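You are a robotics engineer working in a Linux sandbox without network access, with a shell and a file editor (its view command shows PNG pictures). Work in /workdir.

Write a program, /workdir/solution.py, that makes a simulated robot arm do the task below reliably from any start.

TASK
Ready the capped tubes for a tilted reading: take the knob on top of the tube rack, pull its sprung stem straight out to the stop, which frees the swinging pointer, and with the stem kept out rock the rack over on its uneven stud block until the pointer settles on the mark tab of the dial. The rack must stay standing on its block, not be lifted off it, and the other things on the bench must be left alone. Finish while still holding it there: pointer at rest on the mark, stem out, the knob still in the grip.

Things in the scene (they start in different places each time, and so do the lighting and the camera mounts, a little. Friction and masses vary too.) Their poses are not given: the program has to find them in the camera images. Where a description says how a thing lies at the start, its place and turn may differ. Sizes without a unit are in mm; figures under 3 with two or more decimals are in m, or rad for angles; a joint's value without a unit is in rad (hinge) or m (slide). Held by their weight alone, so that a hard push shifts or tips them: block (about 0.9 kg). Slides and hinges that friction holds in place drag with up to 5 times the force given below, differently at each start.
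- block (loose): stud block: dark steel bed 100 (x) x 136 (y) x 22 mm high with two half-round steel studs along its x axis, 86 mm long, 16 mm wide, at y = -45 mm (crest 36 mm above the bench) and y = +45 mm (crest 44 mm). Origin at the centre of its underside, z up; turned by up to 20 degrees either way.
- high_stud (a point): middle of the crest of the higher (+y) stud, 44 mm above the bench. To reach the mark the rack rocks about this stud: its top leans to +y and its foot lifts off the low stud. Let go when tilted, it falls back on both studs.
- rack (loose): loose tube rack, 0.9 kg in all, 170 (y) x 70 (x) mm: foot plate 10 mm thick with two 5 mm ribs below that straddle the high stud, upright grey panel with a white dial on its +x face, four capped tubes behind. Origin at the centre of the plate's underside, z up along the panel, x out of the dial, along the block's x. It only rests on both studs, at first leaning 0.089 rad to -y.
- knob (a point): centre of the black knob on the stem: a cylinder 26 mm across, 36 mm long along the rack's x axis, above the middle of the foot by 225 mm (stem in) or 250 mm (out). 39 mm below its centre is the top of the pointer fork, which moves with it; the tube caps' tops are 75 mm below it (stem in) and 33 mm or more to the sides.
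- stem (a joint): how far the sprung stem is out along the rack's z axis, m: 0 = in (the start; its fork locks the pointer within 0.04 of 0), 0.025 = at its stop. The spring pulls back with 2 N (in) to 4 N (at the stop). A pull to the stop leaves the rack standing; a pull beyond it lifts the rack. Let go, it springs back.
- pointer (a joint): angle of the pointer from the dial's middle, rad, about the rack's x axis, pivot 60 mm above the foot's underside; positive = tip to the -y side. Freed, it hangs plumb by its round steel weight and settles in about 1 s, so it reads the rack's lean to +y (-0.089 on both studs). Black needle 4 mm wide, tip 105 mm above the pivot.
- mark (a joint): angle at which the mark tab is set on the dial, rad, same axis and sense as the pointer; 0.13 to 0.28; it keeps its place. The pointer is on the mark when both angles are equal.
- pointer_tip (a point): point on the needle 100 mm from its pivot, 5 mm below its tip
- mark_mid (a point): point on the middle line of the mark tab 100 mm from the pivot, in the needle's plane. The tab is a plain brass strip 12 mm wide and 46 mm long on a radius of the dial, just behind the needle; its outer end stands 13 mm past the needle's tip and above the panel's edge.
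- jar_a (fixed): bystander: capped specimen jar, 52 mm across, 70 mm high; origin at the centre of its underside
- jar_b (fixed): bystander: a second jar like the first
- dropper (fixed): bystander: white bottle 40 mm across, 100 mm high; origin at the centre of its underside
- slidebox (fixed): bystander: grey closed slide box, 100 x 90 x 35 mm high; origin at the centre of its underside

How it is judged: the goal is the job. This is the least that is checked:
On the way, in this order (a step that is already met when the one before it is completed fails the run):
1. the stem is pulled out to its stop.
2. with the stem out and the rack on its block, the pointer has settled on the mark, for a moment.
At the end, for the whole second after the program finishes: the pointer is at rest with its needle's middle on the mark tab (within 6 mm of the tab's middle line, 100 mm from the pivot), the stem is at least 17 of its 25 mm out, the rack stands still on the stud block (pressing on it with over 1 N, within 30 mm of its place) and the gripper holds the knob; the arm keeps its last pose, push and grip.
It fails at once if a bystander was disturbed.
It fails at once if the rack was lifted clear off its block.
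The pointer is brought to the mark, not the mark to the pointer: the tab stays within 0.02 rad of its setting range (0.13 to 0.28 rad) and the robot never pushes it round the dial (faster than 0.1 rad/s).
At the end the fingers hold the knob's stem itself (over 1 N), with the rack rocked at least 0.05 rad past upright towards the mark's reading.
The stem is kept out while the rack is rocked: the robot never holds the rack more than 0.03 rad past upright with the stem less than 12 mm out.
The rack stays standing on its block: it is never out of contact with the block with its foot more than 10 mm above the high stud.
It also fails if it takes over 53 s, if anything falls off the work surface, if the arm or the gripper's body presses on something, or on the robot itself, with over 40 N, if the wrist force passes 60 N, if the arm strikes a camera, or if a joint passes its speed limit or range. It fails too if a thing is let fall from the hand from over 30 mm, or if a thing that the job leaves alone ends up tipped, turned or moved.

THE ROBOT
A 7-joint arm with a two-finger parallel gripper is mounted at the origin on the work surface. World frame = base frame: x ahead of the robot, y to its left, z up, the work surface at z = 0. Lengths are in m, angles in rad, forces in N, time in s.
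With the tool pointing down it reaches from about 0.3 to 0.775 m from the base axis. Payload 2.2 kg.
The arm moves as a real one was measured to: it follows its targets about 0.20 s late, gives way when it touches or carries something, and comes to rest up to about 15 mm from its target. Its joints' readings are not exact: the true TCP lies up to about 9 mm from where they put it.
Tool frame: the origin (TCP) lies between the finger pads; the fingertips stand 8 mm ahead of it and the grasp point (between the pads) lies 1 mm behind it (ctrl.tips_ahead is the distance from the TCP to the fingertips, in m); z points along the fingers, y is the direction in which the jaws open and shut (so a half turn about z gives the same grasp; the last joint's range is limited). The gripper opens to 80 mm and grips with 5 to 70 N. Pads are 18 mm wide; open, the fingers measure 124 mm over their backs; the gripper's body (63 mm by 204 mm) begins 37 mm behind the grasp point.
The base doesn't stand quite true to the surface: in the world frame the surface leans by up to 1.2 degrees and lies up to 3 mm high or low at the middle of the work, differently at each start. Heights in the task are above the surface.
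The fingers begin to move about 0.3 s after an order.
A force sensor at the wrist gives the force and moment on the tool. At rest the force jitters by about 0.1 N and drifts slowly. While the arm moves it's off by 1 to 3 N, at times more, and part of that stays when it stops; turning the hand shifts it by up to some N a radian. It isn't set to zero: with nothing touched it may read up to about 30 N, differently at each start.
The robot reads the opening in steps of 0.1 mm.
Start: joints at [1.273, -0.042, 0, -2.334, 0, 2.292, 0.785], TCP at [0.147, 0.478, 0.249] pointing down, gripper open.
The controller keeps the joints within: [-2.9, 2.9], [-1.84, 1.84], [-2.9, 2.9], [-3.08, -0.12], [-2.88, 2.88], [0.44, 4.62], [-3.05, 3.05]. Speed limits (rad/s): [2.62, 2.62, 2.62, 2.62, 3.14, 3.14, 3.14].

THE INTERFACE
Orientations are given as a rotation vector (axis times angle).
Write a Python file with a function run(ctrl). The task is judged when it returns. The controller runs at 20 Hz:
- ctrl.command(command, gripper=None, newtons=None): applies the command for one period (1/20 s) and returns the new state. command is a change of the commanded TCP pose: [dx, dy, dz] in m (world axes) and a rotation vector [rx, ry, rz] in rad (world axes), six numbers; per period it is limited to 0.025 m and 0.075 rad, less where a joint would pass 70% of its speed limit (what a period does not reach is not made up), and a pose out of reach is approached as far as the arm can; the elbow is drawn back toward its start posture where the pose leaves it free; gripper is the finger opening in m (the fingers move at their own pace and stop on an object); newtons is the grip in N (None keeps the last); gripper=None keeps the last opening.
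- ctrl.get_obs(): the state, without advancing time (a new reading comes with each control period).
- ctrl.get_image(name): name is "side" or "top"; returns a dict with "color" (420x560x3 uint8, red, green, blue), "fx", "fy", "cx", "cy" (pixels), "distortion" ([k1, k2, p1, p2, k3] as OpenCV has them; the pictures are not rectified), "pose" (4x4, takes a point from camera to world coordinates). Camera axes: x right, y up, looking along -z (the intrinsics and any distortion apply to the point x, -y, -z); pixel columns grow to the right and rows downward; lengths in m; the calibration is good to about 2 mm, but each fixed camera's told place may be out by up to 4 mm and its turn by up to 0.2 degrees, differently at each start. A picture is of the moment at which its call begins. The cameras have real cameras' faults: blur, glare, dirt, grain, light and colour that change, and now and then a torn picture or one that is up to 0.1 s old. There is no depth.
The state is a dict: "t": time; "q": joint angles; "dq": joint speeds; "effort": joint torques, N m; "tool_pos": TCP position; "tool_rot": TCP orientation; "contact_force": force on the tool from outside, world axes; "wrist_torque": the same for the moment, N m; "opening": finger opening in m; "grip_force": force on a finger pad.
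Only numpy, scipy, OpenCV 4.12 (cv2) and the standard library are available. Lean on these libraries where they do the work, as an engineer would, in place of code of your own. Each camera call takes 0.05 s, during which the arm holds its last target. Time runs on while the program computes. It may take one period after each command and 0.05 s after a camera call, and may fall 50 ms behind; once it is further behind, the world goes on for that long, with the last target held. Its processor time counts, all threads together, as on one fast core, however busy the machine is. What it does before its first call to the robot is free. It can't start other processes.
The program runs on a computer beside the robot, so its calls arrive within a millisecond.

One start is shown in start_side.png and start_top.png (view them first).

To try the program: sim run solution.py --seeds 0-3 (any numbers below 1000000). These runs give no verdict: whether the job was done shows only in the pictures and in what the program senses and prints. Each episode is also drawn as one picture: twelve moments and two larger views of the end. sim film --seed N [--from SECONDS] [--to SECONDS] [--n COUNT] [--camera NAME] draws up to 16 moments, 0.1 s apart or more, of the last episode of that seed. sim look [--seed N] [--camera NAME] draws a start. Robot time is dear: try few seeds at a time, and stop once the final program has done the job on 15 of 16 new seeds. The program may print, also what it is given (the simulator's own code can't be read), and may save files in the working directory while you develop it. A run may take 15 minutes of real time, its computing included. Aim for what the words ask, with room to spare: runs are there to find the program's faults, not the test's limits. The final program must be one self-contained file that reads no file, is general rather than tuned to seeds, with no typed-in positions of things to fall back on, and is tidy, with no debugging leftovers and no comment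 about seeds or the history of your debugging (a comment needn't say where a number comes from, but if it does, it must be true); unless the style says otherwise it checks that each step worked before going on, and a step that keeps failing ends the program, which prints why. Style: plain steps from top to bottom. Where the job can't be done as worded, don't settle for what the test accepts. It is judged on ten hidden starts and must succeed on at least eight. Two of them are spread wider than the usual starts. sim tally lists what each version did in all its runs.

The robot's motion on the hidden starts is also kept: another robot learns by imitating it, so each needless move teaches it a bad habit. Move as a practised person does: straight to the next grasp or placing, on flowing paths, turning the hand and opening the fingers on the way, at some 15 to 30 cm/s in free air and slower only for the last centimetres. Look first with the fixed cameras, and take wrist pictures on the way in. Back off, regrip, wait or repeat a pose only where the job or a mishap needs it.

View /workdir/start_side.png

View /workdir/start_top.png

```bash
cd /workdir; ls -la; sim --help; sim run --help; sim look --help; sim film --help; nproc; python3 -c "import scipy,cv2;print(scipy.__version__,cv2.__version__)"; python3 -c "import matplotlib"
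```

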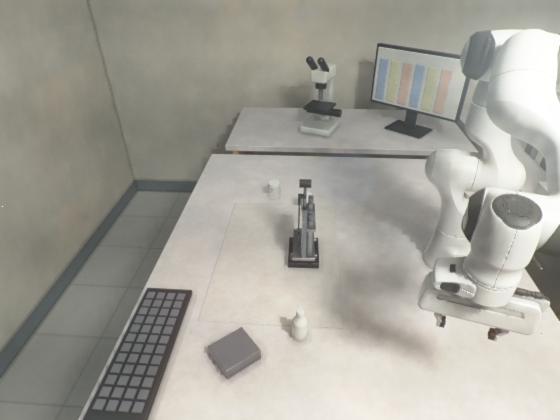

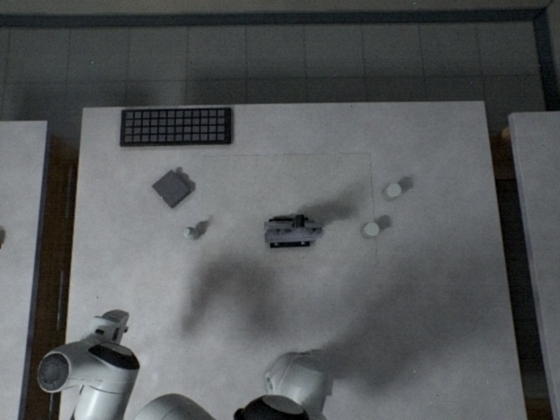

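```text
total 544
drwxr-xr-x  3 agent agent   4096 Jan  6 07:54 .
drwxr-xr-x 23 root  root    4096 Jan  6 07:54 ..
drwxr-xr-x  2 agent agent   4096 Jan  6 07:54 pics
-rw-r--r--  1 agent agent 250927 Jan  1  1970 start_side.png
-rw-r--r--  1 agent agent 289703 Jan  1  1970 start_top.png
usage: sim [-h] {run,look,film,tally} ...

positional arguments:
  {run,look,film,tally}

options:
  -h, --help            show this help message and exit
usage: sim run [-h] [--seeds SEEDS] [--film] program

positional arguments:
  program

options:
  -h, --help     show this help message and exit
  --seeds SEEDS
  --film
usage: sim look [-h] [--seed SEED] [--camera CAMERA]

options:
  -h, --help       show this help message and exit
  --seed SEED
  --camera CAMERA
usage: sim film [-h] [--seed SEED] [--from START] [--to STOP] [--n N]
                [--camera CAMERA]

options:
  -h, --help       show this help message and exit
  --seed SEED
  --from START
  --to STOP
  --n N
  --camera CAMERA
4
1.16.1 4.12.0
Traceback (most recent call last):
  File "<string>", line 1, in <module>
    import matplotlib
ModuleNotFoundError: No module named 'matplotlib'
```

```bash
cd /workdir; mkdir -p data; cat > cap.py <<'E'
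import numpy as np, pickle, time, os
def run(ctrl):
    o=ctrl.get_obs(); print(o, ctrl.tips_ahead, [a for a in dir(ctrl) if a[0]!='_'])
    D={'side':[], 'top':[]}
    for i in range(8):
        for n in D: D[n].append(ctrl.get_image(n))
    for n in D: print(n,{k:v for k,v in D[n][0].items() if k!='color'})
    k=len(os.listdir('data'))
    pickle.dump(D,open('data/c_%.5f.pkl'%D['top'][0]['pose'][0,3],'wb'))
    print('c_%.5f'%D['top'][0]['pose'][0,3])
E
sim run cap.py --seeds 0-3; ls data pics; sim look --seed 0 --camera foo
```

```text
seed 0: ran (2.1 s)
  peaks (forces smoothed over 0.04 s; joint_speed as a share of its limit): {'wrist_N': 0.02, 'joint_speed': 0.0}
  printed:
    {'t': 0.0, 'q': array([ 1.27289801e+00, -4.23816903e-02,  1.03897610e-04, -2.33395636e+00,
           -1.87356221e-07,  2.29229458e+00,  7.85403839e-01]), 'dq': array([-0.00302935, -0.00119016, -0.00276838, -0.00135856,  0.00104095,
            0.00476745,  0.00018808]), 'effort': array([-1.05896866e-01, -2.68457711e+01, -1.36960903e-01,  2.05172022e+01,
            4.65972893e-01,  2.21254548e+00,  7.73566005e-03]), 'tool_pos': array([0.14674566, 0.47812006, 0.24962836]), 'tool_rot': array([-2.52607248e+00, -1.86705541e+00, -9.13512606e-04]), 'contact_force': array([  5.13304406,   9.81301   , -16.43342939]), 'wrist_torque': array([ 0.2559695 , -0.32056328, -0.11303458]), 'grip_force': 0.0, 'opening': 0.08046} 0.008 ['MotionError', 'command', 'get_image', 'get_obs', 'tips_ahead']
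    side {'fx': 381.28125, 'fy': 380.2575, 'cx': 281.46875, 'cy': 217.27875, 'distortion': array([-0.05182,  0.05373,  0.00024,  0.00125, -0.01751]), 'pose': array([[-0.99395791,  0.07557106, -0.07960326,  0.45088968],
           [-0.10873626, -0.57903597,  0.80801842,  0.95369917],
           [ 0.01496965,  0.81179207,  0.5837547 ,  0.83771696],
           [ 0.        ,  0.        ,  0.        ,  1.        ]])}
    top {'fx': 374.24333333333334, 'fy': 374.24333333333334, 'cx': 279.5, 'cy': 209.5, 'distortion': array([-0.05,  0.06,  0.  ,  0.  ,  0.  ]), 'pose': array([[-0.00587425,  0.98248475, -0.18625037,  0.32681429],
           [-0.99994046, -0.00748413, -0.00794171,  0.01804936],
           [-0.00919653,  0.18619263,  0.98247022,  1.29166557],
           [ 0.        ,  0.        ,  0.        ,  1.        ]])}
    c_0.32681
seed 1: ran (2.1 s)
  peaks (forces smoothed over 0.04 s; joint_speed as a share of its limit): {'wrist_N': 0.03, 'joint_speed': 0.0}
  printed:
    {'t': 0.0, 'q': array([ 1.27290037e+00, -4.23705188e-02,  1.00413745e-04, -2.33395349e+00,
            6.97205334e-07,  2.29229974e+00,  7.85399075e-01]), 'dq': array([-2.59612163e-03, -6.42602901e-05,  3.26055068e-03,  2.11796184e-03,
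            1.76017209e-03,  2.15837490e-03,  1.38402429e-03]), 'effort': array([-4.43266972e-01, -2.64657932e+01, -4.76970986e-01,  2.07044272e+01,
            4.85953880e-01,  2.24653447e+00,  7.21143171e-03]), 'tool_pos': array([0.14674649, 0.47812118, 0.24962447]), 'tool_rot': array([-2.52607060e+00, -1.86705999e+00, -9.08787088e-04]), 'contact_force': array([ 1.4467598 , -9.39260366, -4.23859581]), 'wrist_torque': array([-0.1077762 ,  0.02360803, -0.10277559]), 'grip_force': 0.0, 'opening': 0.08046} 0.008 ['MotionError', 'command', 'get_image', 'get_obs', 'tips_ahead']
    side {'fx': 381.28125, 'fy': 380.2575, 'cx': 281.46875, 'cy': 217.27875, 'distortion': array([-0.05182,  0.05373,  0.00024,  0.00125, -0.01751]), 'pose': array([[-0.99671001,  0.0456529 , -0.06696997,  0.46367098],
           [-0.08102947, -0.58003201,  0.81055357,  0.97876444],
           [-0.00184061,  0.8133134 ,  0.58182294,  0.84014853],
           [ 0.        ,  0.        ,  0.        ,  1.        ]])}
    top {'fx': 374.24333333333334, 'fy': 374.24333333333334, 'cx': 279.5, 'cy': 209.5, 'distortion': array([-0.05,  0.06,  0.  ,  0.  ,  0.  ]), 'pose': array([[-2.02417876e-02,  9.83948820e-01, -1.77299153e-01,
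             3.32218656e-01],
           [-9.99794862e-01, -2.00469964e-02,  2.89012521e-03,
             4.33684343e-02],
           [-7.10580189e-04,  1.77321284e-01,  9.84152761e-01,
             1.31576185e+00],
           [ 0.00000000e+00,  0.00000000e+00,  0.00000000e+00,
             1.00000000e+00]])}
    c_0.33222
seed 2: ran (2.1 s)
  peaks (forces smoothed over 0.04 s; joint_speed as a share of its limit): {'wrist_N': 0.05, 'joint_speed': 0.0}
  printed:
    {'t': 0.0, 'q': array([ 1.27290350e+00, -4.23815634e-02,  1.02073709e-04, -2.33395851e+00,
           -2.18903629e-06,  2.29230542e+00,  7.85400557e-01]), 'dq': array([ 1.90379820e-03, -2.46557245e-05,  1.89890333e-03, -2.97445136e-03,
            1.71256364e-03,  1.90940887e-04,  1.35621392e-04]), 'effort': array([-2.39705544e-02, -2.69278582e+01, -6.40065314e-02,  2.04759543e+01,
            4.66375115e-01,  2.20622809e+00, -3.62408510e-03]), 'tool_pos': array([0.14674451, 0.47812189, 0.24962833]), 'tool_rot': array([-2.52606159e+00, -1.86706351e+00, -9.25652704e-04]), 'contact_force': array([ -0.3842556 ,  -3.54827337, -14.11272462]), 'wrist_torque': array([ 0.10862362,  0.20310589, -0.05511604]), 'grip_force': 0.0, 'opening': 0.08046} 0.008 ['MotionError', 'command', 'get_image', 'get_obs', 'tips_ahead']
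    side {'fx': 381.28125, 'fy': 380.2575, 'cx': 281.46875, 'cy': 217.27875, 'distortion': array([-0.05182,  0.05373,  0.00024,  0.00125, -0.01751]), 'pose': array([[-9.93602938e-01,  6.75895442e-02, -9.04701848e-02,
             4.43209785e-01],
           [-1.12929697e-01, -5.92616083e-01,  7.97529349e-01,
             9.67645054e-01],
           [ 2.90558677e-04,  8.02644275e-01,  5.96457948e-01,
             8.73942242e-01],
           [ 0.00000000e+00,  0.00000000e+00,  0.00000000e+00,
             1.00000000e+00]])}
    top {'fx': 374.24333333333334, 'fy': 374.24333333333334, 'cx': 279.5, 'cy': 209.5, 'distortion': array([-0.05,  0.06,  0.  ,  0.  ,  0.  ]), 'pose': array([[ 0.01219565,  0.98133934, -0.19189675,  0.3153287 ],
           [-0.99981867,  0.01477461,  0.01201409,  0.04109177],
           [ 0.0146251 ,  0.19171543,  0.98134158,  1.31581301],
           [ 0.        ,  0.        ,  0.        ,  1.        ]])}
    c_0.31533
seed 3: ran (2.1 s)
  peaks (forces smoothed over 0.04 s; joint_speed as a share of its limit): {'wrist_N': 0.07, 'joint_speed': 0.0}
  printed:
    {'t': 0.0, 'q': array([ 1.27288759e+00, -4.23791066e-02,  6.44739838e-05, -2.33395527e+00,
            3.77732836e-06,  2.29230095e+00,  7.85401497e-01]), 'dq': array([ 2.67957644e-04,  1.96675528e-03, -9.07364945e-04, -1.84457705e-03,
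           -2.93809055e-04, -1.79805691e-03,  4.86863270e-06]), 'effort': array([ 4.74515325e-01, -2.68545837e+01,  4.43488172e-01,  2.04962388e+01,
            4.61391051e-01,  2.21653931e+00,  8.78001531e-03]), 'tool_pos': array([0.14676943, 0.47811441, 0.24962811]), 'tool_rot': array([-2.52611391e+00, -1.86698821e+00, -9.15353213e-04]), 'contact_force': array([4.64321908, 0.01537236, 0.50011012]), 'wrist_torque': array([ 0.00180092, -0.06474583, -0.03674474]), 'grip_force': 0.0, 'opening': 0.08046} 0.008 ['MotionError', 'command', 'get_image', 'get_obs', 'tips_ahead']
    side {'fx': 381.28125, 'fy': 380.2575, 'cx': 281.46875, 'cy': 217.27875, 'distortion': array([-0.05182,  0.05373,  0.00024,  0.00125, -0.01751]), 'pose': array([[-0.99440444,  0.04855065, -0.09382244,  0.4138148 ],
           [-0.10496663, -0.55422103,  0.82572456,  0.98015616],
           [-0.01190891,  0.8309524 ,  0.55621605,  0.82542495],
           [ 0.        ,  0.        ,  0.        ,  1.        ]])}
    top {'fx': 374.24333333333334, 'fy': 374.24333333333334, 'cx': 279.5, 'cy': 209.5, 'distortion': array([-0.05,  0.06,  0.  ,  0.  ,  0.  ]), 'pose': array([[ 0.02325982,  0.98343799, -0.17974618,  0.30821159],
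           [-0.99964634,  0.02056049, -0.01686615,  0.03567638],
           [-0.01289114,  0.18007492,  0.98356842,  1.3095711 ],
           [ 0.        ,  0.        ,  0.        ,  1.        ]])}
    c_0.30821
4 run
data:
c_0.30821.pkl
c_0.31533.pkl
c_0.32681.pkl
c_0.33222.pkl

pics:
refused: cameras: side, top
```

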